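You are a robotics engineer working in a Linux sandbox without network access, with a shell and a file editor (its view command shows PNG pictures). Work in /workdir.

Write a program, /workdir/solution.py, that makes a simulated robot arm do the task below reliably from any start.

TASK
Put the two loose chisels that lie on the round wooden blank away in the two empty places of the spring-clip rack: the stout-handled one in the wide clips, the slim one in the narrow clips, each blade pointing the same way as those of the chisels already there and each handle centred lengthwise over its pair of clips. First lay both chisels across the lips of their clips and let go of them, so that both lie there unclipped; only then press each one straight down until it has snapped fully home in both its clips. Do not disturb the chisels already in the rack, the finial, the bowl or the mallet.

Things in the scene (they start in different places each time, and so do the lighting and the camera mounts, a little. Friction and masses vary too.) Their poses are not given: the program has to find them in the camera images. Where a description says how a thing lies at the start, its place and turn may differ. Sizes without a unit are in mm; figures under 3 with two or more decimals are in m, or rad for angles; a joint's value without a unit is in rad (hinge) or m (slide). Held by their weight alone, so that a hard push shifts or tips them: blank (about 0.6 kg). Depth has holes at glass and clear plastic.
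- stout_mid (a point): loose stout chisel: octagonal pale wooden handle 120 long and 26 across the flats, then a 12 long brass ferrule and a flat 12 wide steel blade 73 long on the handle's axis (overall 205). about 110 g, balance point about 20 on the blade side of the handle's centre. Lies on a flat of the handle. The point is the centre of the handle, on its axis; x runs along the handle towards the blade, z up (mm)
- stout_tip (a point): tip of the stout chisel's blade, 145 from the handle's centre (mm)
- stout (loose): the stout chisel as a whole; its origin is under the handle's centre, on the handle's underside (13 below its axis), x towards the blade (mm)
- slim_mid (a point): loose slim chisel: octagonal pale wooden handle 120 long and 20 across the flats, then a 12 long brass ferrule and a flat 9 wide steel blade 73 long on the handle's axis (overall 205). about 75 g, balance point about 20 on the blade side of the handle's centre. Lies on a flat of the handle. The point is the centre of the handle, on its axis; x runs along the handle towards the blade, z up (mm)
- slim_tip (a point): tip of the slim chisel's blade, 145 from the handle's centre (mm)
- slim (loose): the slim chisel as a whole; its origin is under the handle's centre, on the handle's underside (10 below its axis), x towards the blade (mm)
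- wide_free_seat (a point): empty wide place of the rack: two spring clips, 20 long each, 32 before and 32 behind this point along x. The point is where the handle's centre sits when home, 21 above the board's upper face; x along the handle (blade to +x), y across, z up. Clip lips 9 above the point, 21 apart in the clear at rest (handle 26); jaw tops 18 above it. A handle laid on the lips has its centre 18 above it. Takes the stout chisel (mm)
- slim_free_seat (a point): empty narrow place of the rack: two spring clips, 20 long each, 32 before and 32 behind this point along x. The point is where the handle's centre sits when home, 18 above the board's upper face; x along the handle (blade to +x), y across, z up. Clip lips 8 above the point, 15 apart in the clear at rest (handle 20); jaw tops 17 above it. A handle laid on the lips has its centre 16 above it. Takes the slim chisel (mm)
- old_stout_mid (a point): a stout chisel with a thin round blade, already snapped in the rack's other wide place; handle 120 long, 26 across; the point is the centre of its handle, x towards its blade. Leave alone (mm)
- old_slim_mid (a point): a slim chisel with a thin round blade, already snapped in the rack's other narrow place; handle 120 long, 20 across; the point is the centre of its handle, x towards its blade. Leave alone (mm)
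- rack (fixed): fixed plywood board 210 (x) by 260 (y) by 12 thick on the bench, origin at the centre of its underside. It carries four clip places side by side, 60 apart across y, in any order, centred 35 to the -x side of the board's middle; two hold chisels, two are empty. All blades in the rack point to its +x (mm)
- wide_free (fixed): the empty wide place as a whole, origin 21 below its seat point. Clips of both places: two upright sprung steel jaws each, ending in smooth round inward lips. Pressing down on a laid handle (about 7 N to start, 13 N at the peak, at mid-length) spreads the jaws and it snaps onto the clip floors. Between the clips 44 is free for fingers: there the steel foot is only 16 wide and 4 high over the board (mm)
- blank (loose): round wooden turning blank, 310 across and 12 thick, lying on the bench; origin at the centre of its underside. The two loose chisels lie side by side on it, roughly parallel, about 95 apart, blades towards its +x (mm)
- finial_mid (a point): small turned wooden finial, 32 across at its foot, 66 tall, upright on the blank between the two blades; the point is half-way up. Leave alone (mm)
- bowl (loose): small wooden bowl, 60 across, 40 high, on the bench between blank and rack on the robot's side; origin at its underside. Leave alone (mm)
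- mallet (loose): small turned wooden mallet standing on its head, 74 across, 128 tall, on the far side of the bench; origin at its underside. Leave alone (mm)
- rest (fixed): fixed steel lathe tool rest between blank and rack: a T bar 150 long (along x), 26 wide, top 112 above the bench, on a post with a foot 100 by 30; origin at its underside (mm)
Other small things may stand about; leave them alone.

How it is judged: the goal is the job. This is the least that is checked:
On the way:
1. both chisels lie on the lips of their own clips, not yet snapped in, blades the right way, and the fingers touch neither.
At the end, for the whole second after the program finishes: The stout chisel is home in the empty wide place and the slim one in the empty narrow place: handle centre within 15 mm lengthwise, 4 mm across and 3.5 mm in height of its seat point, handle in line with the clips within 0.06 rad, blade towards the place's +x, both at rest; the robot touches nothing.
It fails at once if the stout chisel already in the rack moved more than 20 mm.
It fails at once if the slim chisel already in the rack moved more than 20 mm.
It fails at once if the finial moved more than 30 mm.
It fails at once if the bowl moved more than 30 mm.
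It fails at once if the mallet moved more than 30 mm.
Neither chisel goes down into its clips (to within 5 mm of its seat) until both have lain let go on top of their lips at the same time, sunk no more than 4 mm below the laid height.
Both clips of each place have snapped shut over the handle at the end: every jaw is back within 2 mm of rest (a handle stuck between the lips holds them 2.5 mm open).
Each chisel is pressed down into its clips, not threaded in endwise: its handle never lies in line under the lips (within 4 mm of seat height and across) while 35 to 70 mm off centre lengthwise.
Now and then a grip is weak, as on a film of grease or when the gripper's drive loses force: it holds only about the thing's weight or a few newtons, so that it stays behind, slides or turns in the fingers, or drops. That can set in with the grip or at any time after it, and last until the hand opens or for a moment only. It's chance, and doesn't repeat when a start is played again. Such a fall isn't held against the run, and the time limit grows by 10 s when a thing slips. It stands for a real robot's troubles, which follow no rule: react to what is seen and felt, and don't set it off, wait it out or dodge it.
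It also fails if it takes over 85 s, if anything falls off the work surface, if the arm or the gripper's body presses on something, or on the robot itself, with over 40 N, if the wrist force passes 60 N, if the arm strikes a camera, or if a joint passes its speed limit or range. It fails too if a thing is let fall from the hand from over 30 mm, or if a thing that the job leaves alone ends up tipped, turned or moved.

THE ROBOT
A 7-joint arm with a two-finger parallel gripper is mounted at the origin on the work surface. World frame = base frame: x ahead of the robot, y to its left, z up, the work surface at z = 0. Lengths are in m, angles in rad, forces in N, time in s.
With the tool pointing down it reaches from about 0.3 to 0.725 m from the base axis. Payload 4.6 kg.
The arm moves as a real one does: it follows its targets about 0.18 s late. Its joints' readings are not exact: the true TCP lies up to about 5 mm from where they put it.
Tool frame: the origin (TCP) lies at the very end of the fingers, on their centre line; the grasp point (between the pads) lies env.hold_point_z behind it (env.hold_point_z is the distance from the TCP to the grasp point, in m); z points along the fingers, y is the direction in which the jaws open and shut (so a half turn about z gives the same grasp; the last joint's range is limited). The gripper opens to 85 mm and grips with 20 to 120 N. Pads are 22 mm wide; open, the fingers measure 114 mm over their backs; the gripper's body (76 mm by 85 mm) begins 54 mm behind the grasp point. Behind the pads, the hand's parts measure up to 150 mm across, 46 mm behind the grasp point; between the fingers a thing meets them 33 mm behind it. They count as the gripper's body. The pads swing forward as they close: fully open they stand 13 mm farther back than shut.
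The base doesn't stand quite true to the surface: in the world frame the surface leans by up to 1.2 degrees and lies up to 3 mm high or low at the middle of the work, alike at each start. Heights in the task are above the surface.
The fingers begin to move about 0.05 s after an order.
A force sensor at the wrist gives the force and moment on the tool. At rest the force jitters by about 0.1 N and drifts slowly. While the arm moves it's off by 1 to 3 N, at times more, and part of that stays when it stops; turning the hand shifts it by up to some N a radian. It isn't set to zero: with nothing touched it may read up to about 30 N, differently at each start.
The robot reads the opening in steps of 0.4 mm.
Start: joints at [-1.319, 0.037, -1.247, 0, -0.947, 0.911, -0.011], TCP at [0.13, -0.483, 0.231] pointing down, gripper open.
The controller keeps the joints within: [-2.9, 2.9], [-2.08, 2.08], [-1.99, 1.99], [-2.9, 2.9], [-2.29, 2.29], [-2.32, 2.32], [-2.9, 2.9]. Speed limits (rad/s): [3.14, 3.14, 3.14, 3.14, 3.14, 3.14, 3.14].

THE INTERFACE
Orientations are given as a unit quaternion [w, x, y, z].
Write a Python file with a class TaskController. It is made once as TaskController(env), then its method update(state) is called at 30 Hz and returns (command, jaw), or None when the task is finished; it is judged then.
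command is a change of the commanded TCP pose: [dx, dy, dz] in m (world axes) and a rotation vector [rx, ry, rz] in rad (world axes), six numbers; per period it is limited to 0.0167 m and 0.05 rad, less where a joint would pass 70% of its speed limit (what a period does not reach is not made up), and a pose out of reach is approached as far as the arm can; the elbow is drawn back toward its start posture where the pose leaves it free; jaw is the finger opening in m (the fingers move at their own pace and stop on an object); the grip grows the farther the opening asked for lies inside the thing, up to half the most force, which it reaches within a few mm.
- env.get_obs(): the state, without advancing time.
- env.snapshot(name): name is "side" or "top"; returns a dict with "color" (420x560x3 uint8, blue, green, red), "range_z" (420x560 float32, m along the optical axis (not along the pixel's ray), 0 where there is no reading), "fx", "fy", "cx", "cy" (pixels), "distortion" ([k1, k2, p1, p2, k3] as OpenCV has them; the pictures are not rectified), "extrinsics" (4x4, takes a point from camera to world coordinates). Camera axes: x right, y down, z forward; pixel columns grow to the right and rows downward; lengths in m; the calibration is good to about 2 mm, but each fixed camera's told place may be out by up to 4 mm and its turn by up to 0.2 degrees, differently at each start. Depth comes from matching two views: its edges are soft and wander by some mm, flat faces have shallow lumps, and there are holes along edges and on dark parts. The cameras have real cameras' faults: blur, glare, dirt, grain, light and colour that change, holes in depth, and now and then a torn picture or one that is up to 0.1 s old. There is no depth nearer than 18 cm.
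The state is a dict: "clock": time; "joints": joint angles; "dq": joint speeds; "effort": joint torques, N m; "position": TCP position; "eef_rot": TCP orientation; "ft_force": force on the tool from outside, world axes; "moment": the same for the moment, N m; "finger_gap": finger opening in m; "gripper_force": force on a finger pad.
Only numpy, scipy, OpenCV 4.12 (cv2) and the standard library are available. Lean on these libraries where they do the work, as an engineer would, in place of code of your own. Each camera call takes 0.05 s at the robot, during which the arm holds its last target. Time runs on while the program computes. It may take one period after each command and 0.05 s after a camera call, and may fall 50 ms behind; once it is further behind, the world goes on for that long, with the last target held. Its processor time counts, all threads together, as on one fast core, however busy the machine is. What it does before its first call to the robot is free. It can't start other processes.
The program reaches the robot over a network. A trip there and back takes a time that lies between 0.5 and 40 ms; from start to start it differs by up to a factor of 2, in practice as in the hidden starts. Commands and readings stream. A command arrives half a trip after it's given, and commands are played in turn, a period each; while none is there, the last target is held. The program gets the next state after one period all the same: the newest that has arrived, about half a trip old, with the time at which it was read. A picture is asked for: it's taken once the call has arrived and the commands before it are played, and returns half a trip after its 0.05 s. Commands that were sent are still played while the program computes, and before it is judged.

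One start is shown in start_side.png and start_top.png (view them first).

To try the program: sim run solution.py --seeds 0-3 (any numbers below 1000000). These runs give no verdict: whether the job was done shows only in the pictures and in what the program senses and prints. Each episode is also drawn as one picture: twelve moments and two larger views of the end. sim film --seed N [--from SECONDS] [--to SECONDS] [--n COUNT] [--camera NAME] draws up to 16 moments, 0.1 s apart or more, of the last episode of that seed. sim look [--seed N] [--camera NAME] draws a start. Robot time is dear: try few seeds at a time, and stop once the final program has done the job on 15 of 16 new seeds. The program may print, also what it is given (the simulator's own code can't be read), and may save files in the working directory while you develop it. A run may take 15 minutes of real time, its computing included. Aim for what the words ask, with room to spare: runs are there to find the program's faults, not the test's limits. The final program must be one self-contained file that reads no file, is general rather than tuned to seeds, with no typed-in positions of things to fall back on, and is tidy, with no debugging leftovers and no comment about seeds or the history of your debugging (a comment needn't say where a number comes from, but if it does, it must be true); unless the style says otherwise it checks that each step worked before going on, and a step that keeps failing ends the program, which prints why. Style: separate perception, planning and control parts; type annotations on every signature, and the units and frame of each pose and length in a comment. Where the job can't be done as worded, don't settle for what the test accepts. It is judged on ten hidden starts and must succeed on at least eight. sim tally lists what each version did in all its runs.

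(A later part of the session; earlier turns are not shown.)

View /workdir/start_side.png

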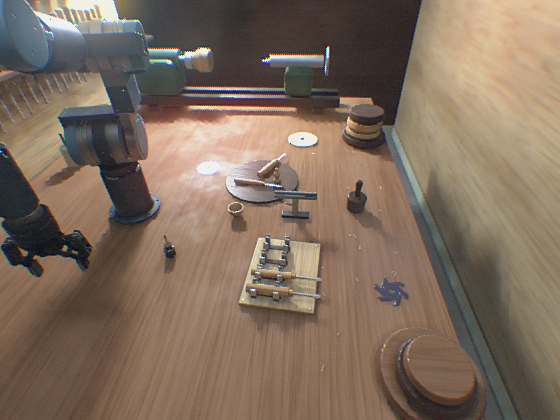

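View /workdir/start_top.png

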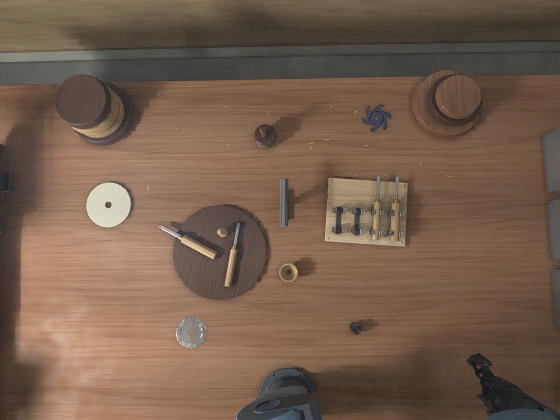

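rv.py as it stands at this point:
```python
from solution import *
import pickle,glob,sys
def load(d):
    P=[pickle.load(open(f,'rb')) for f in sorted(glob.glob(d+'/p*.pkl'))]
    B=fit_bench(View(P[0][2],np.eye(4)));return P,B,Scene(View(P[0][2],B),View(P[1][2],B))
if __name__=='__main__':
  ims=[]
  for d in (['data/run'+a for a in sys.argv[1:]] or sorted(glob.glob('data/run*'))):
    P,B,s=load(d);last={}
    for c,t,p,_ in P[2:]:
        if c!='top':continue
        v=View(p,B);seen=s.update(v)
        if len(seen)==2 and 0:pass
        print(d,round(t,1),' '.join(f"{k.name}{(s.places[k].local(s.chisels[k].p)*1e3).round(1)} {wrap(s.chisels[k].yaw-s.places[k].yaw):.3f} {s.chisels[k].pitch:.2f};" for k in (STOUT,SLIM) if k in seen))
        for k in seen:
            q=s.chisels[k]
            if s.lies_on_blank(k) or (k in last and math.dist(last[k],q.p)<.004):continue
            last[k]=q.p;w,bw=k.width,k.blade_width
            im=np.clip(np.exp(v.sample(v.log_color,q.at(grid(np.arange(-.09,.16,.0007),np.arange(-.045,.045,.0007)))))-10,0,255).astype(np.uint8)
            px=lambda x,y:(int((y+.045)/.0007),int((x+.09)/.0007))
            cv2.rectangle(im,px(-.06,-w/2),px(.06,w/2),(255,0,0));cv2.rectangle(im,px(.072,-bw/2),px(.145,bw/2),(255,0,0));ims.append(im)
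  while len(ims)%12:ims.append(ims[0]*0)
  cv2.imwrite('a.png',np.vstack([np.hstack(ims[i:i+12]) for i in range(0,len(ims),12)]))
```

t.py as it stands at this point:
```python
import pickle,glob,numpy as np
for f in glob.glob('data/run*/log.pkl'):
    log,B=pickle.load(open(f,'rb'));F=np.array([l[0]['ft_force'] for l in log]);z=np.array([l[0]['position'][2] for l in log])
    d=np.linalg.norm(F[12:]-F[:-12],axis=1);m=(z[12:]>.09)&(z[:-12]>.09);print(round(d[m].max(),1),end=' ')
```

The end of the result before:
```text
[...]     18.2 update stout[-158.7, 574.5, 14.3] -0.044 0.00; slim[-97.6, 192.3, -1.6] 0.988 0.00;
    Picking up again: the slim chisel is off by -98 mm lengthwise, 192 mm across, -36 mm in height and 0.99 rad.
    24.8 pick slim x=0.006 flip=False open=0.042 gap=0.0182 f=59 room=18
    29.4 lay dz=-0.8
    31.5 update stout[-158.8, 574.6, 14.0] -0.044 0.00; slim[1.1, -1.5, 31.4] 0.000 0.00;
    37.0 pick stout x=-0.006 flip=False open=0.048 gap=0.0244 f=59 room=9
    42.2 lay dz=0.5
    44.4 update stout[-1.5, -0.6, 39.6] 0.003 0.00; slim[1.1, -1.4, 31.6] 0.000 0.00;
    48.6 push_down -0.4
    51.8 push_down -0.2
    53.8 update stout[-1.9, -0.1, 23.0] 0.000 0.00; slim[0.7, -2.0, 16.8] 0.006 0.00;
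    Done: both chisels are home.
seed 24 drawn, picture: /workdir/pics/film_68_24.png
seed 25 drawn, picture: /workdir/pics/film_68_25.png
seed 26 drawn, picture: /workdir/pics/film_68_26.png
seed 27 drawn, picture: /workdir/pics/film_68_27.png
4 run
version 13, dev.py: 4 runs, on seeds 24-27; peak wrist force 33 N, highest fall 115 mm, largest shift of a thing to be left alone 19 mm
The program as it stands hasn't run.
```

```bash
cd /workdir; cat > t.py <<'E'
from rv import *
ims=[]
for d in(278626,110271,792133,420610):
    P,B,s=load(f'data/run{d}');T=[p for p in P if p[0]=='top'];p=T[2 if d==792133 else 1]
    v=View(p[2],B);s.update(v);k=SLIM if d==420610 else STOUT;c=s.chisels[k]
    G=Pose(c.p).at(grid(np.arange(.2,-.2,-.001),np.arange(.2,-.2,-.001)))
    ims.append(np.vstack([np.clip(np.exp(w.sample(w.log_color,G))-10,0,255).astype(np.uint8) for w in(View(T[0][2],B),v)]))
    if d==792133:
        print([(x,round(1e3*clearance(Grasp(x,False,.039).hand(c,k),.039,s.obstacles(k)))) for x in np.arange(-.048,.07,.006).round(3)])
cv2.imwrite('a.png',np.hstack(ims))
E
python3 t.py
```

View /workdir/a.png

```text
[(np.float64(-0.048), -7), (np.float64(-0.042), -13), (np.float64(-0.036), -11), (np.float64(-0.03), -9), (np.float64(-0.024), -14), (np.float64(-0.018), -13), (np.float64(-0.012), -12), (np.float64(-0.006), -12), (np.float64(-0.0), -10), (np.float64(0.006), -12), (np.float64(0.012), -13), (np.float64(0.018), -11), (np.float64(0.024), -10), (np.float64(0.03), -11), (np.float64(0.036), -13), (np.float64(0.042), -12), (np.float64(0.048), -12), (np.float64(0.054), -11), (np.float64(0.06), -14), (np.float64(0.066), -12)]
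```

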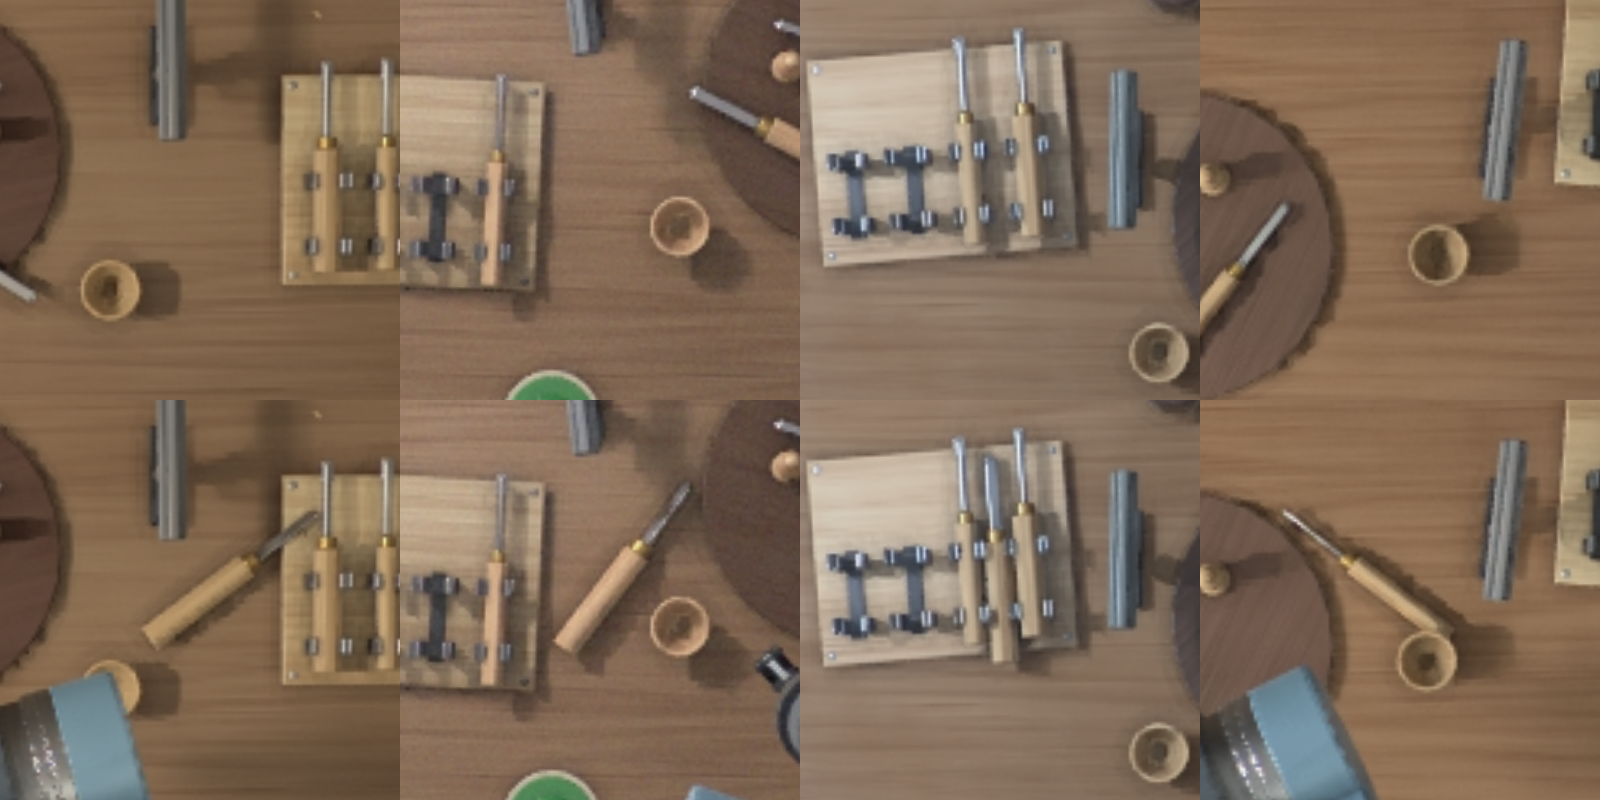

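```bash
cd /workdir; awk 'length>100{print FILENAME": "FNR}' solution.py; python3 -m pyflakes solution.py 2>&1|head; sed -n '1,470p' solution.py | sed -n '215,470p'
```

```bash
cd /workdir; sed -n '470,1200p' solution.py | cut -c1-110 | head -420
```

```bash
cd /workdir; sed -n '890,1200p' solution.py
```

```text
solution.py: 677
solution.py: 1041
    cells = PLAN * [1, 1, 0] + UP * BOARD_TOP
    height = view.sample(view.height, cells)
    raised = np.clip((height - 0.006) / 0.003, -1, 1) * (height < 0.065)
    best_score, best = 0.5, None
    for yaw in yaws:
        distance = outside(*stencil(yaw, 0.2))
        kernel = -np.sign(distance) * ((distance > -0.03) & (distance < 0.02))
        scores = cv2.filter2D(raised, -1, kernel / abs(kernel).sum())
        if scores.max() > best_score:
            best_score = scores.max()
            best = Pose(cells.reshape(-1, 3)[scores.argmax()] * [1, 1, 0], yaw)
    if best is None:
        raise Setback(f"the {name} is not to be seen")
    return best


def edge(start: tuple[float, float], end: tuple[float, float], count: int) -> Array:
    """Points on a line (m) and the normal to its right, as complex numbers: count x 2."""
    a, b = complex(*start), complex(*end)
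    return np.c_[np.linspace(a, b, count), np.full(count, -1j * (b - a) / abs(b - a))]


def fit_outline(view: View, image: Array, pose: Pose, outline: Array,
                span: tuple[float, float, float],
                contrast: Callable[[Array], Array]) -> tuple[Pose, float]:
    """Slide and turn a pose, by about span (m along x, m along y, rad), until the image changes
    most across its outline.  contrast rates the inside less the outside at each outline point.
    Gives the pose and its mean rating."""
    pixel, reach = 0.001, 0.0028  # m
    extent = np.array([abs(outline[:, 0].real).max(), abs(outline[:, 0].imag).max()]) + 0.04
    patch = view.sample(image, pose.at(grid(*(np.arange(-e, e, pixel) for e in extent))))
    pairs = np.stack([outline[:, 0] + side * reach * outline[:, 1] for side in (-1, 1)])
    best = np.zeros(3)
    for counts, fineness in (((5, 5, 5), 5), ((25, 0, 0), 15), ((2, 2, 2), 15), ((2, 2, 2), 45)):
        lattice = np.mgrid[tuple(slice(-n, n + 1) for n in counts)].reshape(3, -1).T
        trials = best + lattice * span / fineness
        points = (pairs[:, None] * np.exp(1j * trials[:, 2:]) + trials[:, :1] + 1j * trials[:, 1:2]
                  + complex(*extent)).astype(np.complex64) / pixel
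        inside, outside = (cv2.remap(patch, p.imag.copy(), p.real.copy(), cv2.INTER_LINEAR,
                                     borderMode=cv2.BORDER_REPLICATE) for p in points)
        ratings = contrast(inside - outside).mean(1)
        best = trials[ratings.argmax()]
    return Pose(pose.at([*best[:2], 0.0]), pose.yaw + best[2], pose.pitch), float(ratings.max())


def find_rack(view: View) -> Pose:
    """The rack frame."""
    hx, hy = BOARD_HALF_X, BOARD_HALF_Y
    rough = find_slab(view, lambda x, y: np.maximum(abs(x) - hx, abs(y) - hy),
                      np.radians(np.arange(-90, 90, 5)), "rack")
    corners = [(hx, -hy), (hx, hy), (-hx, hy), (-hx, -hy)]
    outline = np.vstack([edge(corners[i - 1], corners[i], 44)[2:-2] for i in range(4)])
    paleness = 2 * view.log_color[..., 1] - view.log_color[..., 2]
    top, _ = fit_outline(view, paleness, rough.raised(BOARD_TOP), outline,
                         (0.01, 0.01, 0.07), lambda step: np.tanh(step / 0.4))
    rack = top.at_height(0.0)
    clip_row = grid(PLACE_X + np.linspace(-0.04, 0.04, 9), np.linspace(-0.11, 0.11, 45), 0.03)
    return max((rack, Pose(rack.p, wrap(rack.yaw + math.pi))),
               key=lambda pose: view.sample(view.height, pose.at(clip_row)).mean())


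def wideness(view: View, a: Pose, b: Pose) -> float:
    """Positive if the jaws of empty place a stand farther apart than those of b.  Both show the
    same pattern of colour and height, in the wide place moved outwards on either side."""
    xs = np.r_[np.linspace(-0.038, -0.026, 7), np.linspace(0.026, 0.038, 7)]
    ys = np.arange(0.004, 0.025, 0.0005)
    spread = (STOUT.width - SLIM.width) / 2
    cues = (view.log_color[..., 0] - view.log_color[..., 2], view.log_color.mean(2), view.height)

    def pattern(cue: Array, place: Pose, outwards: float, shift: float) -> Array:
        sides = [grid(xs, side * (ys + outwards) + shift, JAW_TOP - 0.003) for side in (1, -1)]
        slopes = np.concatenate([np.diff(view.sample(cue, place.at(s)).mean(0)) for s in sides])
        return slopes / (np.linalg.norm(slopes) + 1e-9)

    def likeness(wide: Pose, narrow: Pose) -> float:
        return max(sum(pattern(cue, wide, spread, shift) @ pattern(cue, narrow, 0.0, 0.0)
                       for cue in cues) for shift in np.linspace(-0.003, 0.003, 7))

    return likeness(a, b) - likeness(b, a)


def find_places(view: View, rack: Pose) -> tuple[dict[Kind, Pose], dict[Kind, Pose]]:
    """The place frames of the empty places and of the filled ones, by the kind they take."""
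    middle = grid(np.linspace(-0.012, 0.012, 5), np.linspace(-0.005, 0.005, 5), 0.025)
    places = [rack.moved(PLACE_X, y, BOARD_TOP) for y in PLACE_YS]
    heights = np.array([view.sample(view.height, place.at(middle)).mean() for place in places])
    if np.diff(np.sort(heights))[1] < 0.01:
        raise Setback("the rack does not show two empty places and two filled ones")
    a, b, lower, higher = (places[i] for i in np.argsort(heights))
    wide, narrow = (a, b) if wideness(view, a, b) > 0 else (b, a)
    return {STOUT: wide, SLIM: narrow}, {STOUT: higher, SLIM: lower}


def covered_by(chisel: Pose, points: Array, half_width: float) -> Array:
    """Which points (m) lie over or under a chisel, taken to be half_width (m) to each side."""
    local = Pose(chisel.p, chisel.yaw).local(points)
    return ((abs(local[..., 1]) < half_width) & (local[..., 0] > BUTT_X - half_width)
            & (local[..., 0] < TIP_X + half_width))


def find_handles(rise: Array, allowed: Array) -> list[Pose]:
    """Up to two handle-like ridges, the bulkier first, in a plan of the rise (m) over the
    ground.  The poses lie in the plan's plane and may point either way."""
    yaws = np.radians(np.arange(0, 180, 7.5))

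    def ridge_height(plan: Array, yaw: float) -> Array:
        """Rates the three thirds of a handle; the poorest of them counts most."""
        x, y = stencil(yaw, 0.04)
        weights = (np.clip((0.024 - abs(x)) / CELL, 0, 1)
                   * np.interp(abs(y), [0.009, 0.016, 0.020, 0.026, 0.032], [1, 0, 0, -1, 0]))
        middle = cv2.filter2D(plan, -1, weights / weights[weights > 0].sum())
        thirds = [middle] + [
            cv2.warpAffine(middle, np.array([[1, 0, s * math.sin(yaw)], [0, 1, s * math.cos(yaw)]]),
                           middle.shape[::-1]) for s in (-0.043 / CELL, 0.043 / CELL)]
        return (np.min(thirds, axis=0) + np.mean(thirds, axis=0)) / 2

    handles = []
    while len(handles) < 2:
        scores = np.array([ridge_height(rise, yaw) for yaw in yaws]) * allowed
        if scores.max() < 0.008:
            break
        turn, row, column = np.unravel_index(scores.argmax(), scores.shape)
        handles.append(Pose(PLAN[row, column], yaws[turn]))
        x, y, _ = np.moveaxis(handles[-1].local(PLAN), -1, 0)
        ends = [(side * x > 0.085) & (side * x < 0.17) & (abs(y) < 0.022) for side in (1, -1)]
        blade = max(ends, key=lambda end: rise[end & (abs(y) < 0.01) & (abs(x) < 0.13)].sum())
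        rise = rise * ~(blade | ((abs(x) <= 0.085) & (abs(y) < 0.026)))
    return handles


def fit_height(view: View, handle: Pose, kind: Kind) -> Pose:
    """A handle's pose, moved along the line of sight and pitched to agree with the depth."""
    stations = np.linspace(-0.045, 0.045, 13)
    band = handle.at(grid(stations, np.linspace(-0.008, 0.008, 7)))
    slope, top = np.polyfit(stations, view.sample(view.height, band).max(1), 1)
    pitch = -math.atan(slope) if abs(slope) > 0.12 else 0.0
    return Pose(view.along_ray(handle.p, top - kind.width / 2), handle.yaw, pitch)


def fit_chisel(view: View, handle: Pose, kind: Kind) -> Pose:
    """The chisel frame, from the rough pose of its handle in the plan view."""
    w, b = kind.width / 2, kind.blade_width / 2
    wood = np.vstack([edge((BUTT_X + 0.005, -w), (FERRULE_X - 0.005, -w), 16),
                      edge((FERRULE_X - 0.005, w), (BUTT_X + 0.005, w), 16),
                      edge((BUTT_X, 0.6 * w), (BUTT_X, -0.6 * w), 8)])
    brass = edge((FERRULE_X, 0.5 * w), (FERRULE_X, -0.5 * w), 6)
    steel = np.vstack([edge((BLADE_X + 0.005, -b), (TIP_X - 0.008, -b), 10),
                       edge((TIP_X - 0.008, b), (BLADE_X + 0.005, b), 10),
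                       edge((BLADE_X, 0.6 * b), (BLADE_X, -0.6 * b), 10)])
    blue, green, red = cv2.split(view.log_color)
    image = np.dstack([(blue + green + red) / 4.5, 1.5 * (blue - red), 1.5 * (red - green)])

    def contrast(step: Array) -> Array:
        """Wood should be brighter and warmer than what is beside it, brass warmer than wood, and
        steel greyer.  Along wood and steel, any change of colour counts too."""
        brighter, greyer = step[..., 0], step[..., 1]
        change = 0.7 * np.sqrt(np.einsum("...i,...i", step, step))
        return np.tanh(np.hstack([(change + 0.4 * (brighter - greyer))[:, :len(wood)],
                                  -greyer[:, len(wood):-len(steel)],
                                  (change + greyer)[:, -len(steel):]]))

    starts = [fit_height(view, Pose(handle.p, handle.yaw - turn), kind) for turn in (0.0, math.pi)]
    fits = [fit_outline(view, image, start.moved(-0.004), np.vstack([wood, brass, steel]),
                        (0.016, 0.008, 0.14), contrast) for start in starts]
    return fit_height(view, max(fits, key=lambda fit: fit[1])[0], kind)


def chisel_points(chisel: Pose, kind: Kind) -> Array:
    """Points on the upper edges of a chisel, m."""
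    w, b = kind.width / 2, kind.blade_width / 2
    handle = grid(np.linspace(BUTT_X, BLADE_X, 18), [-w, w], w)
    blade = grid(np.linspace(BLADE_X, TIP_X, 10), [-b, b], b / 2)
    return chisel.at(np.vstack([handle, blade]).reshape(-1, 3))


class Scene:
    """What is known of the things on the bench."""

    def __init__(self, top: View, side: View) -> None:
        self.side_depth = cv2.erode(side.depth, np.ones((3, 3)))  # m, of the scene at rest
        self.rack = find_rack(top)
        self.places, self.filled_places = find_places(top, self.rack)
        self.blank = find_slab(top, lambda x, y: np.hypot(x, y) - BLANK_RADIUS, [0.0], "blank")

        height = top.sample(top.height, PLAN)
        smoothed = cv2.morphologyEx(height, cv2.MORPH_OPEN,
                                    cv2.getStructuringElement(cv2.MORPH_ELLIPSE, (13, 13)))
        on_blank = np.linalg.norm((PLAN - self.blank.p)[..., :2], axis=-1) < BLANK_RADIUS
        by_tall = cv2.dilate(height, np.ones((7, 7))) > 0.055
        handles = find_handles(np.clip(height - smoothed, 0, 0.03) * ~by_tall, on_blank)
        if len(handles) < 2:
            raise Setback("two chisels are not to be seen on the blank")
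        self.chisels = {kind: fit_chisel(top, handle, kind)
                        for kind, handle in zip((STOUT, SLIM), handles)}

        standing = top.points[(top.height > 0.007) & (top.height < 0.15) & ~top.holes]
        standing[standing[:, 2] < BLANK_TOP + 0.009, 2] = BLANK_TOP  # lumps in the slabs' depth
        self.background = height  # m, plan of the scene without the loose chisels
        for chisel in self.chisels.values():
            self.background = np.where(covered_by(chisel, PLAN, 0.024), smoothed, self.background)
            standing = standing[~covered_by(chisel, standing, 0.024) | (standing[:, 2] > 0.045)]
        self.ground = self.background.copy()  # m, the same without the empty clips
        for place in self.places.values():
            self.ground[(abs(place.local(PLAN)[..., :2]) < [0.06, 0.034]).all(-1)] = BOARD_TOP
        jaws = grid([-CLIP_FAR_X, -0.032, -CLIP_NEAR_X, CLIP_NEAR_X, 0.032, CLIP_FAR_X],
                    np.linspace(-JAW_HALF_SPAN, JAW_HALF_SPAN, 7), JAW_TOP).reshape(-1, 3)
        in_rack = self.rack.local(standing)
        by_clips = ((abs(in_rack[:, 0] - PLACE_X) < 0.065) & (abs(in_rack[:, 1]) < BOARD_HALF_Y)
                    & (standing[:, 2] < 0.06))
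        self.fixtures = np.vstack(  # m, points on everything that stays where it is
            [standing[~by_clips]]
            + [place.at(jaws) for place in (*self.places.values(), *self.filled_places.values())]
            + [chisel_points(place.raised(kind.home_z), kind)
               for kind, place in self.filled_places.items()])

    def obstacles(self, handled: Kind) -> Array:
        """Points (m) on everything but the chisel being handled."""
        others = [chisel_points(pose, kind) for kind, pose in self.chisels.items()
                  if kind != handled]
        return np.vstack([self.fixtures, *others])

    def update(self, top: View) -> set[Kind]:
        """Find the loose chisels again; gives the kinds that were seen."""
        height = top.sample(top.height, PLAN)
        rise = height - self.background
        hidden = cv2.dilate(((rise > 0.04) & (height > 0.14)).astype(np.uint8), np.ones((9, 9))) > 0
        changed = (cv2.blur(rise, (3, 3)) > 0.008) & ~hidden
        found = find_handles(np.clip(height - self.ground, 0, 0.08) * ~hidden, changed)
        handles: list[Optional[Pose]] = [*found, None, None][:2]

        def surprise(order: list[Optional[Pose]]) -> float:
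            return sum(math.sqrt(math.dist(handle.p[:2], known.p[:2]))
                       for handle, known in zip(order, self.chisels.values()) if handle)

        seen = set()
        for kind, handle in zip(list(self.chisels), min(handles, handles[::-1], key=surprise)):
            if handle is None:
                continue
            chisel = fit_chisel(top, handle, kind)
            body = chisel.at(grid(np.linspace(BUTT_X, BLADE_X + 0.03, 12), [0.0]))
            if top.sample(top.height, body).max() < 0.14:
                self.chisels[kind] = chisel
                seen.add(kind)
        return seen

    def droop(self, side: View, held: Pose) -> float:
        """How far (rad) the blade of a held chisel has swung down about the fingers, 0 if it
        has not.  held is at the gripped point of its axis, x towards the blade."""
        in_front = (side.depth < self.side_depth - 0.04) | side.holes
        outline = cv2.GaussianBlur(in_front.astype(np.float32), (0, 0), 0.8)
        axis = grid(np.r_[np.linspace(-0.055, -0.025, 5), np.linspace(0.025, 0.125, 16)], [0.0])

        def support(pitch: float) -> float:
            lines = np.hstack([Pose(held.p + UP * dz, held.yaw, pitch).at(axis)
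                               for dz in np.linspace(-0.012, 0.012, 9)])
            return float(side.sample(outline, lines).mean(0).max())
```

```text
            return float(side.sample(outline, lines).mean(0).max())

        pitches = np.linspace(-0.1, 1.1, 25)
        supports = np.array([support(pitch) for pitch in pitches])
        level = supports[pitches < 0.125].max()
        return float(pitches[supports.argmax()]) if supports.max() > level + 0.15 else 0.0

    def lies_on_blank(self, kind: Kind) -> bool:
        """Whether a chisel's handle lies flat on the blank."""
        x, y, z = self.blank.local(self.chisels[kind].p)
        return math.hypot(x, y) < BLANK_RADIUS and abs(z - BLANK_TOP - kind.width / 2) < 0.006

    def misfit(self, kind: Kind, axis_z: float, end_play: float) -> Optional[str]:
        """How a chisel differs from one lying along its place, centred to within end_play (m) and
        with its axis at axis_z (m, place frame), or None if it does not."""
        place, chisel = self.places[kind], self.chisels[kind]
        x, y, z = place.local(chisel.p) - UP * axis_z
        turn = wrap(chisel.yaw - place.yaw)
        if (abs(x) < end_play and abs(y) < 0.007 and abs(z) < 0.009 and abs(turn) < 0.09
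                and abs(chisel.pitch) < 0.15):
            return None
        return (f"the {kind.name} chisel is off by {x * 1e3:.0f} mm lengthwise, {y * 1e3:.0f} mm "
                f"across, {z * 1e3:.0f} mm in height and {turn:.2f} rad")


# ======================================================================================
# Planning
# ======================================================================================

TRAVEL_Z = 0.175  # m, TCP height that clears everything on the bench
MAX_TWIST = 2.83  # rad, usable range of the last joint
REACH = (0.29, 0.76)  # m from the base axis
TIP_CLEARANCE = 0.0025  # m, from the fingertips to what a gripped chisel lies on
GRIP_X = 0.006  # m, chisel frame: as near the balance point as the clips leave room for
PROBE_GAP = 0.038  # m, finger opening while feeling for a place


@dataclass(frozen=True)
class Grasp:
    """A way of holding a chisel."""

    x: float  # m, where the fingers are, chisel frame
    flipped: bool  # whether the hand's x points to the butt
    opening: float  # m, of the fingers on the way down

    def hand(self, chisel: Pose, kind: Kind) -> Pose:
        """The hand pose for a chisel pose.  Its yaw is the one the last joint can take."""
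        tcp = chisel.at([self.x, 0.0, TIP_CLEARANCE - kind.width / 2])
        bearing = azimuth(tcp)
        yaw = bearing + wrap(chisel.yaw + math.pi * self.flipped - bearing)
        return Pose(tcp, yaw, -chisel.pitch if self.flipped else chisel.pitch)

    def chisel(self, hand: Pose, kind: Kind) -> Pose:
        """The chisel pose for a hand pose."""
        along = Pose(hand.p, hand.yaw + math.pi, -hand.pitch) if self.flipped else hand
        return along.moved(-self.x, 0.0, kind.width / 2 - TIP_CLEARANCE)


def tip_setback(opening: float) -> float:
    """How far (m) the fingertips stand behind the TCP at a finger opening (m)."""
    return 0.013 * (opening / 0.085) ** 2.6


def reachable(hand: Pose, spare: float = 0.0) -> bool:
    """Whether the arm can take a hand pose, with some of the last joint's range to spare, rad."""
    return (REACH[0] < math.hypot(*hand.p[:2]) < REACH[1]
            and abs(hand.yaw - azimuth(hand.p)) < MAX_TWIST - spare)


def clearance(hand: Pose, opening: float, obstacles: Array) -> float:
    """The level gap (m) between obstacle points and a hand that comes down to a pose."""
    local = hand.local(obstacles)
    x, y, z = local[local[:, 2] > 0.004].T
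    z = z * 1.2  # blurred depth shows slender things lower than they are
    half = opening / 2
    half_y = np.interp(z, [0.022, 0.044, 0.09], [half + FINGER_THICKNESS, half + 0.0325, 0.07])
    half_x = np.interp(z, [0.022, 0.044, 0.06, 0.075], [PAD_HALF_X, 0.014, 0.02, 0.04])
    dx, dy = abs(x) - half_x, abs(y) - half_y
    gaps = np.where((dx > 0) & (dy > 0), np.hypot(dx, dy), np.maximum(dx, dy))
    return float(gaps.min(initial=1.0))


def nearby(points: Array, centre: Array, radius: float) -> Array:
    """The points within a level distance (m) of a centre."""
    return points[np.linalg.norm((points - centre)[:, :2], axis=1) < radius]


def plan_laying(scene: Scene, kind: Kind, grasp: Grasp) -> Pose:
    """The hand pose that lays a chisel on its lips, as well centred as the fingers' room between
    the clips allows."""
    off_centre = float(np.clip(grasp.x, -GRIP_X, GRIP_X)) - grasp.x
    return grasp.hand(scene.places[kind].moved(off_centre, 0.0, kind.laid_z), kind)


def plan_grasp(scene: Scene, kind: Kind, hand_yaw: float) -> tuple[Grasp, bool]:
    """The best grasp, and whether it serves to lay the chisel on its clips.  If it does not,
    the chisel must first be moved to a better spot."""
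    chisel = scene.chisels[kind]
    obstacles = nearby(scene.obstacles(kind), chisel.p, 0.16)
    if scene.misfit(kind, kind.laid_z, 0.025) is None:  # on its lips, and only to be centred
        off_centre = scene.places[kind].local(chisel.p)[0]
        direct_xs = [float(np.clip(off_centre / 2, -GRIP_X, GRIP_X)) - off_centre]
        ample_room = 0.003
    else:
        direct_xs, ample_room = [GRIP_X, 0.0, -GRIP_X], 0.014
    options = []
    for x, play, flipped in product((*direct_xs, 0.018, 0.03, 0.042, -0.018, -0.03, -0.042),
                                    (0.022, 0.013), (False, True)):
        grasp = Grasp(x, flipped, kind.width + play)
        hand, laying = grasp.hand(chisel, kind), plan_laying(scene, kind, grasp)
        room = clearance(hand, grasp.opening, obstacles)
        if reachable(hand) and room > -0.004:
            direct = x in direct_xs and reachable(laying)
            turning = abs(hand.yaw - hand_yaw) + abs(hand.yaw - laying.yaw)
            merit = (min(room, ample_room) + 0.005 * direct + 0.15 * play
                     - 0.05 * abs(x - GRIP_X) - 0.0002 * turning)
            options.append((merit, grasp, direct))
    if not options:
        raise Failure(f"the {kind.name} chisel lies where the hand cannot get at it")
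    return max(options, key=lambda option: option[0])[1:]


def plan_spot(scene: Scene, kind: Kind, grasp: Grasp, hand_now: Pose) -> Pose:
    """A chisel pose on the blank where the held chisel can be set down, and from where it can
    be taken straight to its clips."""
    obstacles = nearby(scene.obstacles(kind), scene.blank.p, 0.32)
    obstacles = obstacles[obstacles[:, 2] > BLANK_TOP + 0.008]
    tree = cKDTree(obstacles[:, :2])
    onward = [g for g in (Grasp(GRIP_X, flipped, grasp.opening) for flipped in (False, True))
              if reachable(plan_laying(scene, kind, g))]
    footprint = np.array([[x, 0.0, 0.0] for x in np.linspace(BUTT_X - 0.01, TIP_X + 0.02, 12)]
                         + [[x, y, 0.0] for x in (GRIP_X, grasp.x) for y in (-0.05, 0.05)])
    offsets = np.linspace(-0.09, 0.09, 7)
    best_merit, best = -math.inf, None
    for centre in scene.blank.at(grid(offsets, offsets, BLANK_TOP + kind.width / 2)).reshape(-1, 3):
        for yaw in np.radians(np.arange(0, 360, 20)):
            spot = Pose(centre, yaw)
            ends = spot.at([[BUTT_X, 0, 0], [TIP_X, 0, 0]]) - scene.blank.p
            hand = grasp.hand(spot, kind)
            if (np.linalg.norm(ends, axis=1).max() > BLANK_RADIUS or not reachable(hand)
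                    or not any(reachable(g.hand(spot, kind), spare=0.15) for g in onward)):
                continue
            room = tree.query(spot.at(footprint)[:, :2])[0].min()
            merit = (min(room, 0.04) - 0.004 * abs(hand.yaw - hand_now.yaw)
                     - 0.02 * math.dist(hand.p, hand_now.p))
            if merit > best_merit:
                best_merit, best = merit, spot
    if best is None:
        raise Failure(f"there is no spot on the blank for the {kind.name} chisel")
    return best


def plan_probe(scene: Scene) -> tuple[Pose, int]:
    """An empty place to feel for, and the way along its y (+-1) in which the hand has most room
    to move until a finger meets the foot of the clips."""
    tall = scene.fixtures[scene.fixtures[:, 2] > 0.065]
    play = PROBE_GAP / 2 - FOOT_HALF_Y

    def room(option: tuple[Pose, int]) -> float:
        place, side = option
        hand = place.moved(0.0, side * play)
        gaps = [math.dist(hand.p, filled.p) - kind.width / 2 - PROBE_GAP / 2 - FINGER_THICKNESS
                for kind, filled in scene.filled_places.items()]
        return min(clearance(hand, PROBE_GAP, tall) - 0.005, *gaps)

    return max(((place, side) for place in scene.places.values() for side in (1, -1)), key=room)


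def empty_hand_pose(place: Pose, hand_now: Pose) -> Pose:
    """The hand pose at a place frame's origin that takes the least turning."""
    bearing = azimuth(place.p)
    poses = [Pose(place.p, bearing + wrap(place.yaw + turn - bearing)) for turn in (0.0, math.pi)]
    return min(poses, key=lambda pose: abs(pose.yaw - hand_now.yaw) + 10 * (not reachable(pose)))


def lookouts(subject: Array, hand_now: Pose) -> list[Pose]:
    """Hand poses from which the arm leaves a point (m) open to the top camera, the handiest
    first.  The last joint stays as it is."""
    twist = hand_now.yaw - azimuth(hand_now.p)
    side = math.copysign(1.0, azimuth(subject))
    bearings = (azimuth(subject) - 0.8 * side, -1.25 * side, 1.25 * side)
    return [Pose(np.array([0.38 * math.cos(b), 0.38 * math.sin(b), TRAVEL_Z + 0.02]), b + twist)
            for b in bearings]


# ======================================================================================
# Control
# ======================================================================================

PERIOD = 1 / 30  # s
FAST, BRISK, STEADY, CAREFUL, WARY, FEELING = 0.42, 0.28, 0.15, 0.06, 0.022, 0.012  # m/s
TURN_RATE = 1.35  # rad/s
HAND_TO_TOOL = np.diag([1.0, -1.0, -1.0])  # the tool's z points along the fingers


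class Arm:
    """Moves the hand.  Methods that take time are generators yielding one order a period."""

    def __init__(self, state: dict[str, Any], bench: Array) -> None:
        """bench (4x4) takes a point from the bench frame to the world frame, m."""
        self.state = state
        self.tilt, self.origin = bench[:3, :3], bench[:3, 3]
        self.excess = np.zeros(3)  # m, of the arm's reading over the camera's, where it was felt
        self.felt_at = np.zeros(3)  # m
        self.jaw = self.gap  # m, the opening asked for
        self.holding = False
        self.sent = (self.reading, self.orientation)  # the pose ordered so far, as the arm reads it
        self.target = Pose(self.position, math.atan2(self.orientation[1, 0], self.orientation[0, 0]))

    @property
    def reading(self) -> Array:
        """The TCP's position as the arm reads it, m."""
        return (self.state["position"] - self.origin) @ self.tilt

    @property
    def position(self) -> Array:
        """The TCP's position, corrected to agree with the camera, m."""
        return self.reading - self.correction(self.reading)

    @property
    def orientation(self) -> Array:
        """The hand's axes as measured, as the columns of a matrix."""
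        tool = Rotation.from_quat(np.roll(self.state["eef_rot"], -1)).as_matrix()
        return self.tilt.T @ tool @ HAND_TO_TOOL

    @property
    def force(self) -> Array:
        """On the tool, N, with the sensor's unknown offset."""
        return self.state["ft_force"] @ self.tilt

    @property
    def gap(self) -> float:
        """Between the fingers as measured, m."""
        return float(self.state["finger_gap"])

    def correction(self, point: Array) -> Array:
        """By how much (m) the arm's reading exceeds the camera's at a point.  The arm's own error
        changes from place to place, so far from the touch only part of the level excess holds."""
        share = 0.4 + 0.6 * math.exp(-(math.dist(point, self.felt_at) / 0.4) ** 4)
        return self.excess * [share, share, 1.0]

    def calibrate(self, excess: Array) -> None:
        """Take a further excess (m), felt where the hand is now, off the positions read."""
        self.excess, self.felt_at = self.excess + excess, self.reading
        self.target = Pose(self.target.p - excess, self.target.yaw, self.target.pitch)

    def step(self, pose: Pose) -> Steps:
        """Aim for a hand pose for one period.  Raises a Setback if the held chisel is gone."""
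        shift = pose.p + self.correction(pose.p) - self.sent[0]
        turn = Rotation.from_matrix(pose.axes() @ self.sent[1].T).as_rotvec()
        shift *= 0.0165 / max(np.linalg.norm(shift), 0.0165)
        turn *= 0.049 / max(np.linalg.norm(turn), 0.049)
        self.sent = (self.sent[0] + shift, Rotation.from_rotvec(turn).as_matrix() @ self.sent[1])
        self.target = pose
        yield np.r_[self.tilt @ shift, self.tilt @ turn], self.jaw
        if self.holding and self.gap < self.jaw + 0.002:
            self.holding = False
            raise Setback("the chisel slipped out of the fingers")

    def pause(self, duration: float) -> Steps:
        """Hold the target for a time, s."""
        for _ in range(round(duration / PERIOD)):
            yield from self.step(self.target)

    def halt(self, recoil: float = 0.0) -> Steps:
        """Take back the part of the ordered motion that the arm has not made yet, and that share
        of it again, which stops the arm sooner."""
        stop = self.position + recoil * (self.position - self.target.p)
        yield from self.step(Pose(stop, self.target.yaw, self.target.pitch))

    def move(self, *legs: tuple[Pose, float], force_limit: float = 20.0) -> Steps:
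        """Pass through hand poses, each approached at its speed (m/s), rounding the corners.
        Raises a Setback if the force jumps by more than the limit, N."""
        knots, times = [np.r_[self.target.p, self.target.yaw, self.target.pitch]], [0.0]
        for pose, speed in legs:
            knot = np.r_[pose.p, pose.yaw, pose.pitch]
            change = knot - knots[-1]
            twist = change[3] - azimuth(knot) + azimuth(knots[-1])
            times.append(times[-1] + max(np.linalg.norm(change[:3]) / speed, abs(twist) / 1.8,
                                         np.linalg.norm(change[3:]) / TURN_RATE, 1e-3))
            knots.append(knot)
        fastest = max(np.linalg.norm(np.diff(knots, axis=0), axis=1) / np.diff(times))
        window = np.hanning(15 if fastest > 0.1 else 7)[1:-1]
        margin = len(window) - 1
        clock = np.arange(1 - margin, math.ceil(times[-1] / PERIOD) + margin + 1) * PERIOD
        path = np.transpose([np.convolve(np.interp(clock, times, channel), window, "valid")
                             for channel in np.transpose(knots)]) / window.sum()
        recent = deque([self.force], maxlen=12)
        for row in path:
            yield from self.step(Pose(row[:3], row[3], row[4]))
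            if np.linalg.norm(self.force - recent[0]) > force_limit:
                yield from self.halt(recoil=0.7)
                yield from self.pause(0.2)
                raise Setback("the hand ran into something")
            recent.append(self.force)

    def settle(self, tolerance: float = 0.001) -> Steps:
        """Wait until the TCP is within a tolerance (m) of its target, making up for any motion
        that the arm's speed limits have cut."""
        for _ in range(3):
            for _ in range(round(0.8 / PERIOD)):
                turn = Rotation.from_matrix(self.target.axes() @ self.orientation.T).magnitude()
                if math.dist(self.position, self.target.p) < tolerance and turn < 0.012:
                    return
                yield from self.step(self.target)
            self.sent = (self.reading, self.orientation)
        raise Setback("the arm does not reach its target")

    def travel(self, goal: Pose, *descent: tuple[Pose, float]) -> Steps:
        """Rise to a safe height, cross to above a hand pose, come down to it, and go on through
        any further legs."""
        z = max(TRAVEL_Z, goal.p[2])
        start = self.target.at_height(max(TRAVEL_Z, self.target.p[2]))
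        legs = [(start, BRISK)]
        middle = (start.p + goal.at_height(z).p) / 2
        if math.hypot(*middle[:2]) < 0.34:
            middle[:2] *= 0.34 / math.hypot(*middle[:2])
            legs.append((Pose(middle, (start.yaw + goal.yaw) / 2), FAST))
        yield from self.move(*legs, (goal.at_height(z), FAST), (goal, BRISK), *descent)

    def feel(self, direction: Array, distance: float, threshold: float = 4.0) -> Steps:
        """Creep along a direction for up to a distance (m), until a force (N) resists.  Gives
        the TCP position at the touch (m), or None."""
        free = self.force
        start = self.target
        for travelled in np.arange(0.0, distance + FEELING * 0.2, FEELING * PERIOD):
            yield from self.step(Pose(start.p + direction * travelled, start.yaw, start.pitch))
            if (free - self.force) @ direction > threshold:
                touch = self.position
                yield from self.halt(recoil=0.4)
                return touch
        yield from self.halt()
        return None

    def push_down(self, floor: float) -> Steps:
        """Push down until firmly stopped, which is expected at TCP height floor (m), then ease
        off.  Gives the height reached, m."""
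        free = self.force[2]
        while self.target.p[2] > floor - 0.008:
            push, height = self.force[2] - free, self.position[2] - floor
            if push > 32 or (push > 17 and height < 0.003):
                break
            speed = WARY if height > 0.007 and push < 17 else FEELING
            yield from self.step(self.target.raised(-speed * PERIOD))
        reached = self.position[2]
        yield from self.step(self.target.at_height(reached + 0.003))
        yield from self.pause(0.25)
        return reached

    def set_fingers(self, opening: float) -> Steps:
        """Ask for an opening (m) and wait until the fingers stand still."""
        self.jaw, self.holding = opening, False
        yield from self.pause(0.2)
        gaps = deque([math.inf], maxlen=4)
        for _ in range(round(1.5 / PERIOD)):
            gaps.append(self.gap)
            if max(gaps) - min(gaps) < 0.0005:
                return
            yield from self.step(self.target)


# ======================================================================================
# The job
# ======================================================================================

ATTEMPTS = 3  # of a step
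TRANSFERS = 5  # pick-ups of one chisel
FIRM_GRIP = 40.0  # N on a pad


class TaskController:
    """Runs the job, one order a period."""

    def __init__(self, env: Any) -> None:
        self.env = env
        self.bench = np.eye(4)  # bench frame to world frame, m
        self.arm = Arm(env.get_obs(), self.bench)
        self.scene: Scene
        self.steps = self.run()

    def update(self, state: dict[str, Any]) -> Optional[Order]:
        """The next order, or None once the job has ended."""
        self.arm.state = state
        return next(self.steps, None)

    def run(self) -> Steps:
        """The whole job."""
        try:
            yield from self.retry(self.survey)
            yield from self.retry(self.probe_rack)
            yield from self.lay_both()
            yield from self.press_both()
            print("Done: both chisels are home.")
        except (Failure, Setback) as reason:
            print(f"Stopped: {reason}.")

    def retry(self, action: Callable[..., Steps], *arguments: Any) -> Steps:
        """Do an action, again if it meets with a setback."""
        for attempt in range(1, ATTEMPTS + 1):
            try:
                return (yield from action(*arguments))
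            except Setback as reason:
                if attempt == ATTEMPTS:
                    raise Failure(f"{reason}, after {ATTEMPTS} attempts") from reason
                print(f"Trying again: {reason}.")
                yield from self.arm.pause(0.3)

    def pictures(self, camera: str) -> list[dict[str, Any]]:
        """Three pictures in a row."""
        return [self.env.snapshot(camera) for _ in range(3)]

    def survey(self) -> Steps:
        """Find the bench and everything on it, before the arm is in the way."""
        top, side = self.pictures("top"), self.pictures("side")
        self.bench = fit_bench(View(top, np.eye(4)))
        self.scene = Scene(View(top, self.bench), View(side, self.bench))
        self.arm = Arm(self.arm.state, self.bench)
        yield from self.arm.pause(PERIOD)

    def look(self, *kinds: Kind) -> Steps:
```

```text
        """Move the arm out of the way until these chisels have been found again."""
        missing = set(kinds)
        for lookout in lookouts(self.scene.chisels[kinds[0]].p, self.arm.target):
            yield from self.arm.travel(lookout)
            yield from self.arm.pause(0.1)
            missing -= self.scene.update(View(self.pictures("top"), self.bench))
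            if not missing:
                return
        raise Failure(f"the {missing.pop().name} chisel is not to be seen")

    def probe_rack(self) -> Steps:
        """Feel for the board, the steel foot and a clip of an empty place, and correct the
        arm's readings by how far they lie from where the camera puts them."""
        arm = self.arm
        place, side = plan_probe(self.scene)
        hand = empty_hand_pose(place, arm.target)
        along, across = place.axes()[:, 0], place.axes()[:, 1] * side
        arm.jaw = PROBE_GAP
        yield from arm.travel(hand.raised(JAW_TOP + 0.02), (hand.raised(0.015), CAREFUL))
        yield from arm.settle(0.002)

        board = yield from arm.feel(-UP, 0.034)
        if board is None:
            raise Setback("the fingers did not find the board")
        board_z = board[2] + tip_setback(arm.gap)
        yield from arm.move((hand.at_height(board[2] + 0.0017), CAREFUL), force_limit=40)
        yield from arm.settle(0.0006)
        play = arm.gap / 2 - FOOT_HALF_Y
        foot = yield from arm.feel(across, 2 * play + 0.002)
        if foot is None:
            raise Setback("the fingers did not find the foot of the clips")

        centred = Pose(foot - across * play + UP * 0.012, hand.yaw)
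        yield from arm.move((centred, CAREFUL), force_limit=40)
        arm.jaw = SLIM.width  # puts the fingers in line with the jaws
        yield from arm.settle(0.002)
        end_play = CLIP_NEAR_X - PAD_HALF_X
        clip = yield from arm.feel(along, 2 * end_play + 0.002)
        if clip is None:
            raise Setback("the fingers did not find a clip")
        arm.calibrate(along * ((clip - place.p) @ along - end_play)
                      + across * ((foot - place.p) @ across - play)
                      + UP * (board_z - place.p[2]))
        yield from arm.move((hand.raised(0.02), CAREFUL), force_limit=40)

    def lay_both(self) -> Steps:
        """Move chisels until both are seen lying on the lips of their clips."""
        scene = self.scene
        transfers = {kind: 0 for kind in scene.chisels}
        while misfits := {kind: why for kind in transfers
                          if (why := scene.misfit(kind, kind.laid_z, 0.008))}:
            kind = min(misfits, key=lambda k: math.dist(scene.chisels[k].p, scene.rack.p))
            if transfers[kind] == TRANSFERS:
                raise Failure(f"after {TRANSFERS} attempts {misfits[kind]}")
            if transfers[kind]:
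                print(f"Picking up again: {misfits[kind]}.")
            transfers[kind] += 1
            yield from self.transfer(kind)
            yield from self.retry(self.look, kind)

    def transfer(self, kind: Kind) -> Steps:
        """Take a chisel to its clips or, where that cannot be done in one go, to a better spot
        on the blank.  Ends with the hand empty."""
        arm = self.arm
        grasp, direct = plan_grasp(self.scene, kind, arm.target.yaw)
        try:
            yield from self.pick(kind, grasp)
            if direct:
                yield from self.lay(kind, grasp)
        except Setback as reason:
            print(f"Setback with the {kind.name} chisel: {reason}.")
        yield from self.retry(self.set_down, kind, grasp)
        self.scene.chisels[kind] = grasp.chisel(arm.target, kind)  # a guess, until it is seen

    def pick(self, kind: Kind, grasp: Grasp) -> Steps:
        """Grip a chisel's handle and lift it."""
        arm = self.arm
        hand = grasp.hand(self.scene.chisels[kind], kind)
        arm.jaw = grasp.opening
        on_blank = self.scene.lies_on_blank(kind)
        if on_blank:
            yield from arm.travel(hand.raised(0.085), (hand.raised(0.035), STEADY),
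                                  (hand.raised(0.006), CAREFUL))
        else:  # what lies under and around it is less sure
            yield from arm.travel(hand.raised(0.085), (hand.raised(0.04), CAREFUL))
            yield from arm.settle(0.004)
            yield from arm.move((hand.raised(0.005), WARY), force_limit=6)
        yield from arm.settle(0.003)
        touch = yield from arm.feel(-UP, 0.018 if on_blank else 0.005)
        if touch is not None:
            hand = hand.at_height(touch[2] + tip_setback(arm.gap) + TIP_CLEARANCE)
        yield from arm.move((hand, CAREFUL), force_limit=40)
        yield from arm.settle(0.0015)
        yield from self.grip(kind, grasp)
        level = Pose(hand.p, hand.yaw).at_height(TRAVEL_Z)
        yield from arm.move((hand.raised(0.012), CAREFUL), (level, BRISK))

    def grip(self, kind: Kind, grasp: Grasp) -> Steps:
        """Close the fingers until they hold a handle of the right width firmly."""
        arm = self.arm
        for _ in range(ATTEMPTS):
            yield from arm.set_fingers(kind.width - 0.010)
            gap, force = arm.gap, arm.state["gripper_force"]
            fits = -0.004 < gap - kind.width < 0.003
            if fits and force > FIRM_GRIP:
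                arm.holding = True
                return
            yield from arm.set_fingers(grasp.opening)
            if not fits:
                break
        raise Setback(f"the fingers closed to {gap * 1e3:.1f} mm with {force:.0f} N")

    def droop(self, kind: Kind, grasp: Grasp) -> Steps:
        """Gives how far (rad) the held chisel's blade hangs down, as the side camera sees it."""
        yield from self.arm.settle(0.006)
        held = grasp.chisel(self.arm.target, kind).moved(grasp.x)
        return self.scene.droop(View(self.pictures("side"), self.bench), held)

    def check_hold(self, kind: Kind, grasp: Grasp) -> Steps:
        """Raise a Setback if the held chisel has turned in the fingers."""
        droop = yield from self.droop(kind, grasp)
        if droop > 0:
            raise Setback(f"it has turned by {droop:.2f} rad in the fingers")

    def lay(self, kind: Kind, grasp: Grasp) -> Steps:
        """Carry the held chisel to its place, lower it until it touches the lips and let go."""
        arm = self.arm
        hand = plan_laying(self.scene, kind, grasp)
        yield from self.check_hold(kind, grasp)
        yield from arm.travel(hand.at_height(TRAVEL_Z))
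        yield from self.check_hold(kind, grasp)
        yield from arm.move((hand.raised(0.045), BRISK), (hand.raised(0.012), CAREFUL),
                            force_limit=10)
        yield from arm.settle(0.002)
        yield from arm.feel(-UP, 0.014, threshold=2.0)
        yield from arm.set_fingers(kind.width + 0.012)

    def set_down(self, kind: Kind, grasp: Grasp) -> Steps:
        """Put the chisel on the blank if it is still held.  A hanging blade lands first and
        swings level as the hand comes down in an arc about its tip."""
        arm = self.arm
        if not arm.holding:
            return
        yield from arm.move((arm.target.at_height(TRAVEL_Z), BRISK), force_limit=40)
        droop = yield from self.droop(kind, grasp)
        spot = plan_spot(self.scene, kind, grasp, arm.target)
        lever = TIP_X - grasp.x
        arc = [grasp.hand(spot.moved(1.2 * lever * (1 - math.cos(a)), 0.0,
                                     0.013 + lever * math.sin(a)), kind)
               for a in np.linspace(droop + 0.2, 0.0, 6)]
        safe_z = TRAVEL_Z + lever * math.sin(droop)
        yield from arm.move((arm.target.at_height(safe_z), BRISK), (arc[0].at_height(safe_z), BRISK),
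                            (arc[0], BRISK), *((pose, CAREFUL) for pose in arc[1:]))
        yield from arm.settle(0.002)
        yield from arm.feel(-UP, 0.022, threshold=6.0)
        yield from arm.set_fingers(grasp.opening)

    def press_both(self) -> Steps:
        """Press each laid chisel home, and see that both are."""
        scene = self.scene
        pending = list(scene.chisels)
        for _ in range(ATTEMPTS):
            for kind in pending:
                yield from self.retry(self.press, kind)
            yield from self.retry(self.look, STOUT, SLIM)
            misfits = {kind: why for kind in scene.chisels
                       if (why := scene.misfit(kind, kind.home_z, 0.012))}
            if not misfits:
                return
            pending = [kind for kind in misfits
                       if scene.places[kind].local(scene.chisels[kind].p)[2] > kind.home_z + 0.006]
            if not pending:
                break
        raise Failure("after pressing, " + " and ".join(misfits.values()))

    def press(self, kind: Kind) -> Steps:
        """Push the middle of a laid handle straight down with the shut fingertips."""
        arm = self.arm
        hand = empty_hand_pose(self.scene.places[kind], arm.target)
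        start = hand.raised(kind.laid_z + kind.width / 2 + 0.004)
        hover = hand.raised(0.075)
        arm.jaw = 0.0
        if arm.target.p[2] < hover.p[2]:  # still down at the rack
            yield from arm.move((arm.target.at_height(hover.p[2] + 0.01), STEADY),
                                (hover, STEADY), (start, CAREFUL))
        else:
            yield from arm.travel(hover, (start, CAREFUL))
        yield from arm.settle(0.002)
        floor = hand.p[2] + kind.home_z + kind.width / 2
        proud = (yield from arm.push_down(floor)) - floor
        if abs(proud) > 0.003:
            raise Setback(f"the {kind.name} handle stopped {proud * 1e3:.1f} mm above its seat")
```

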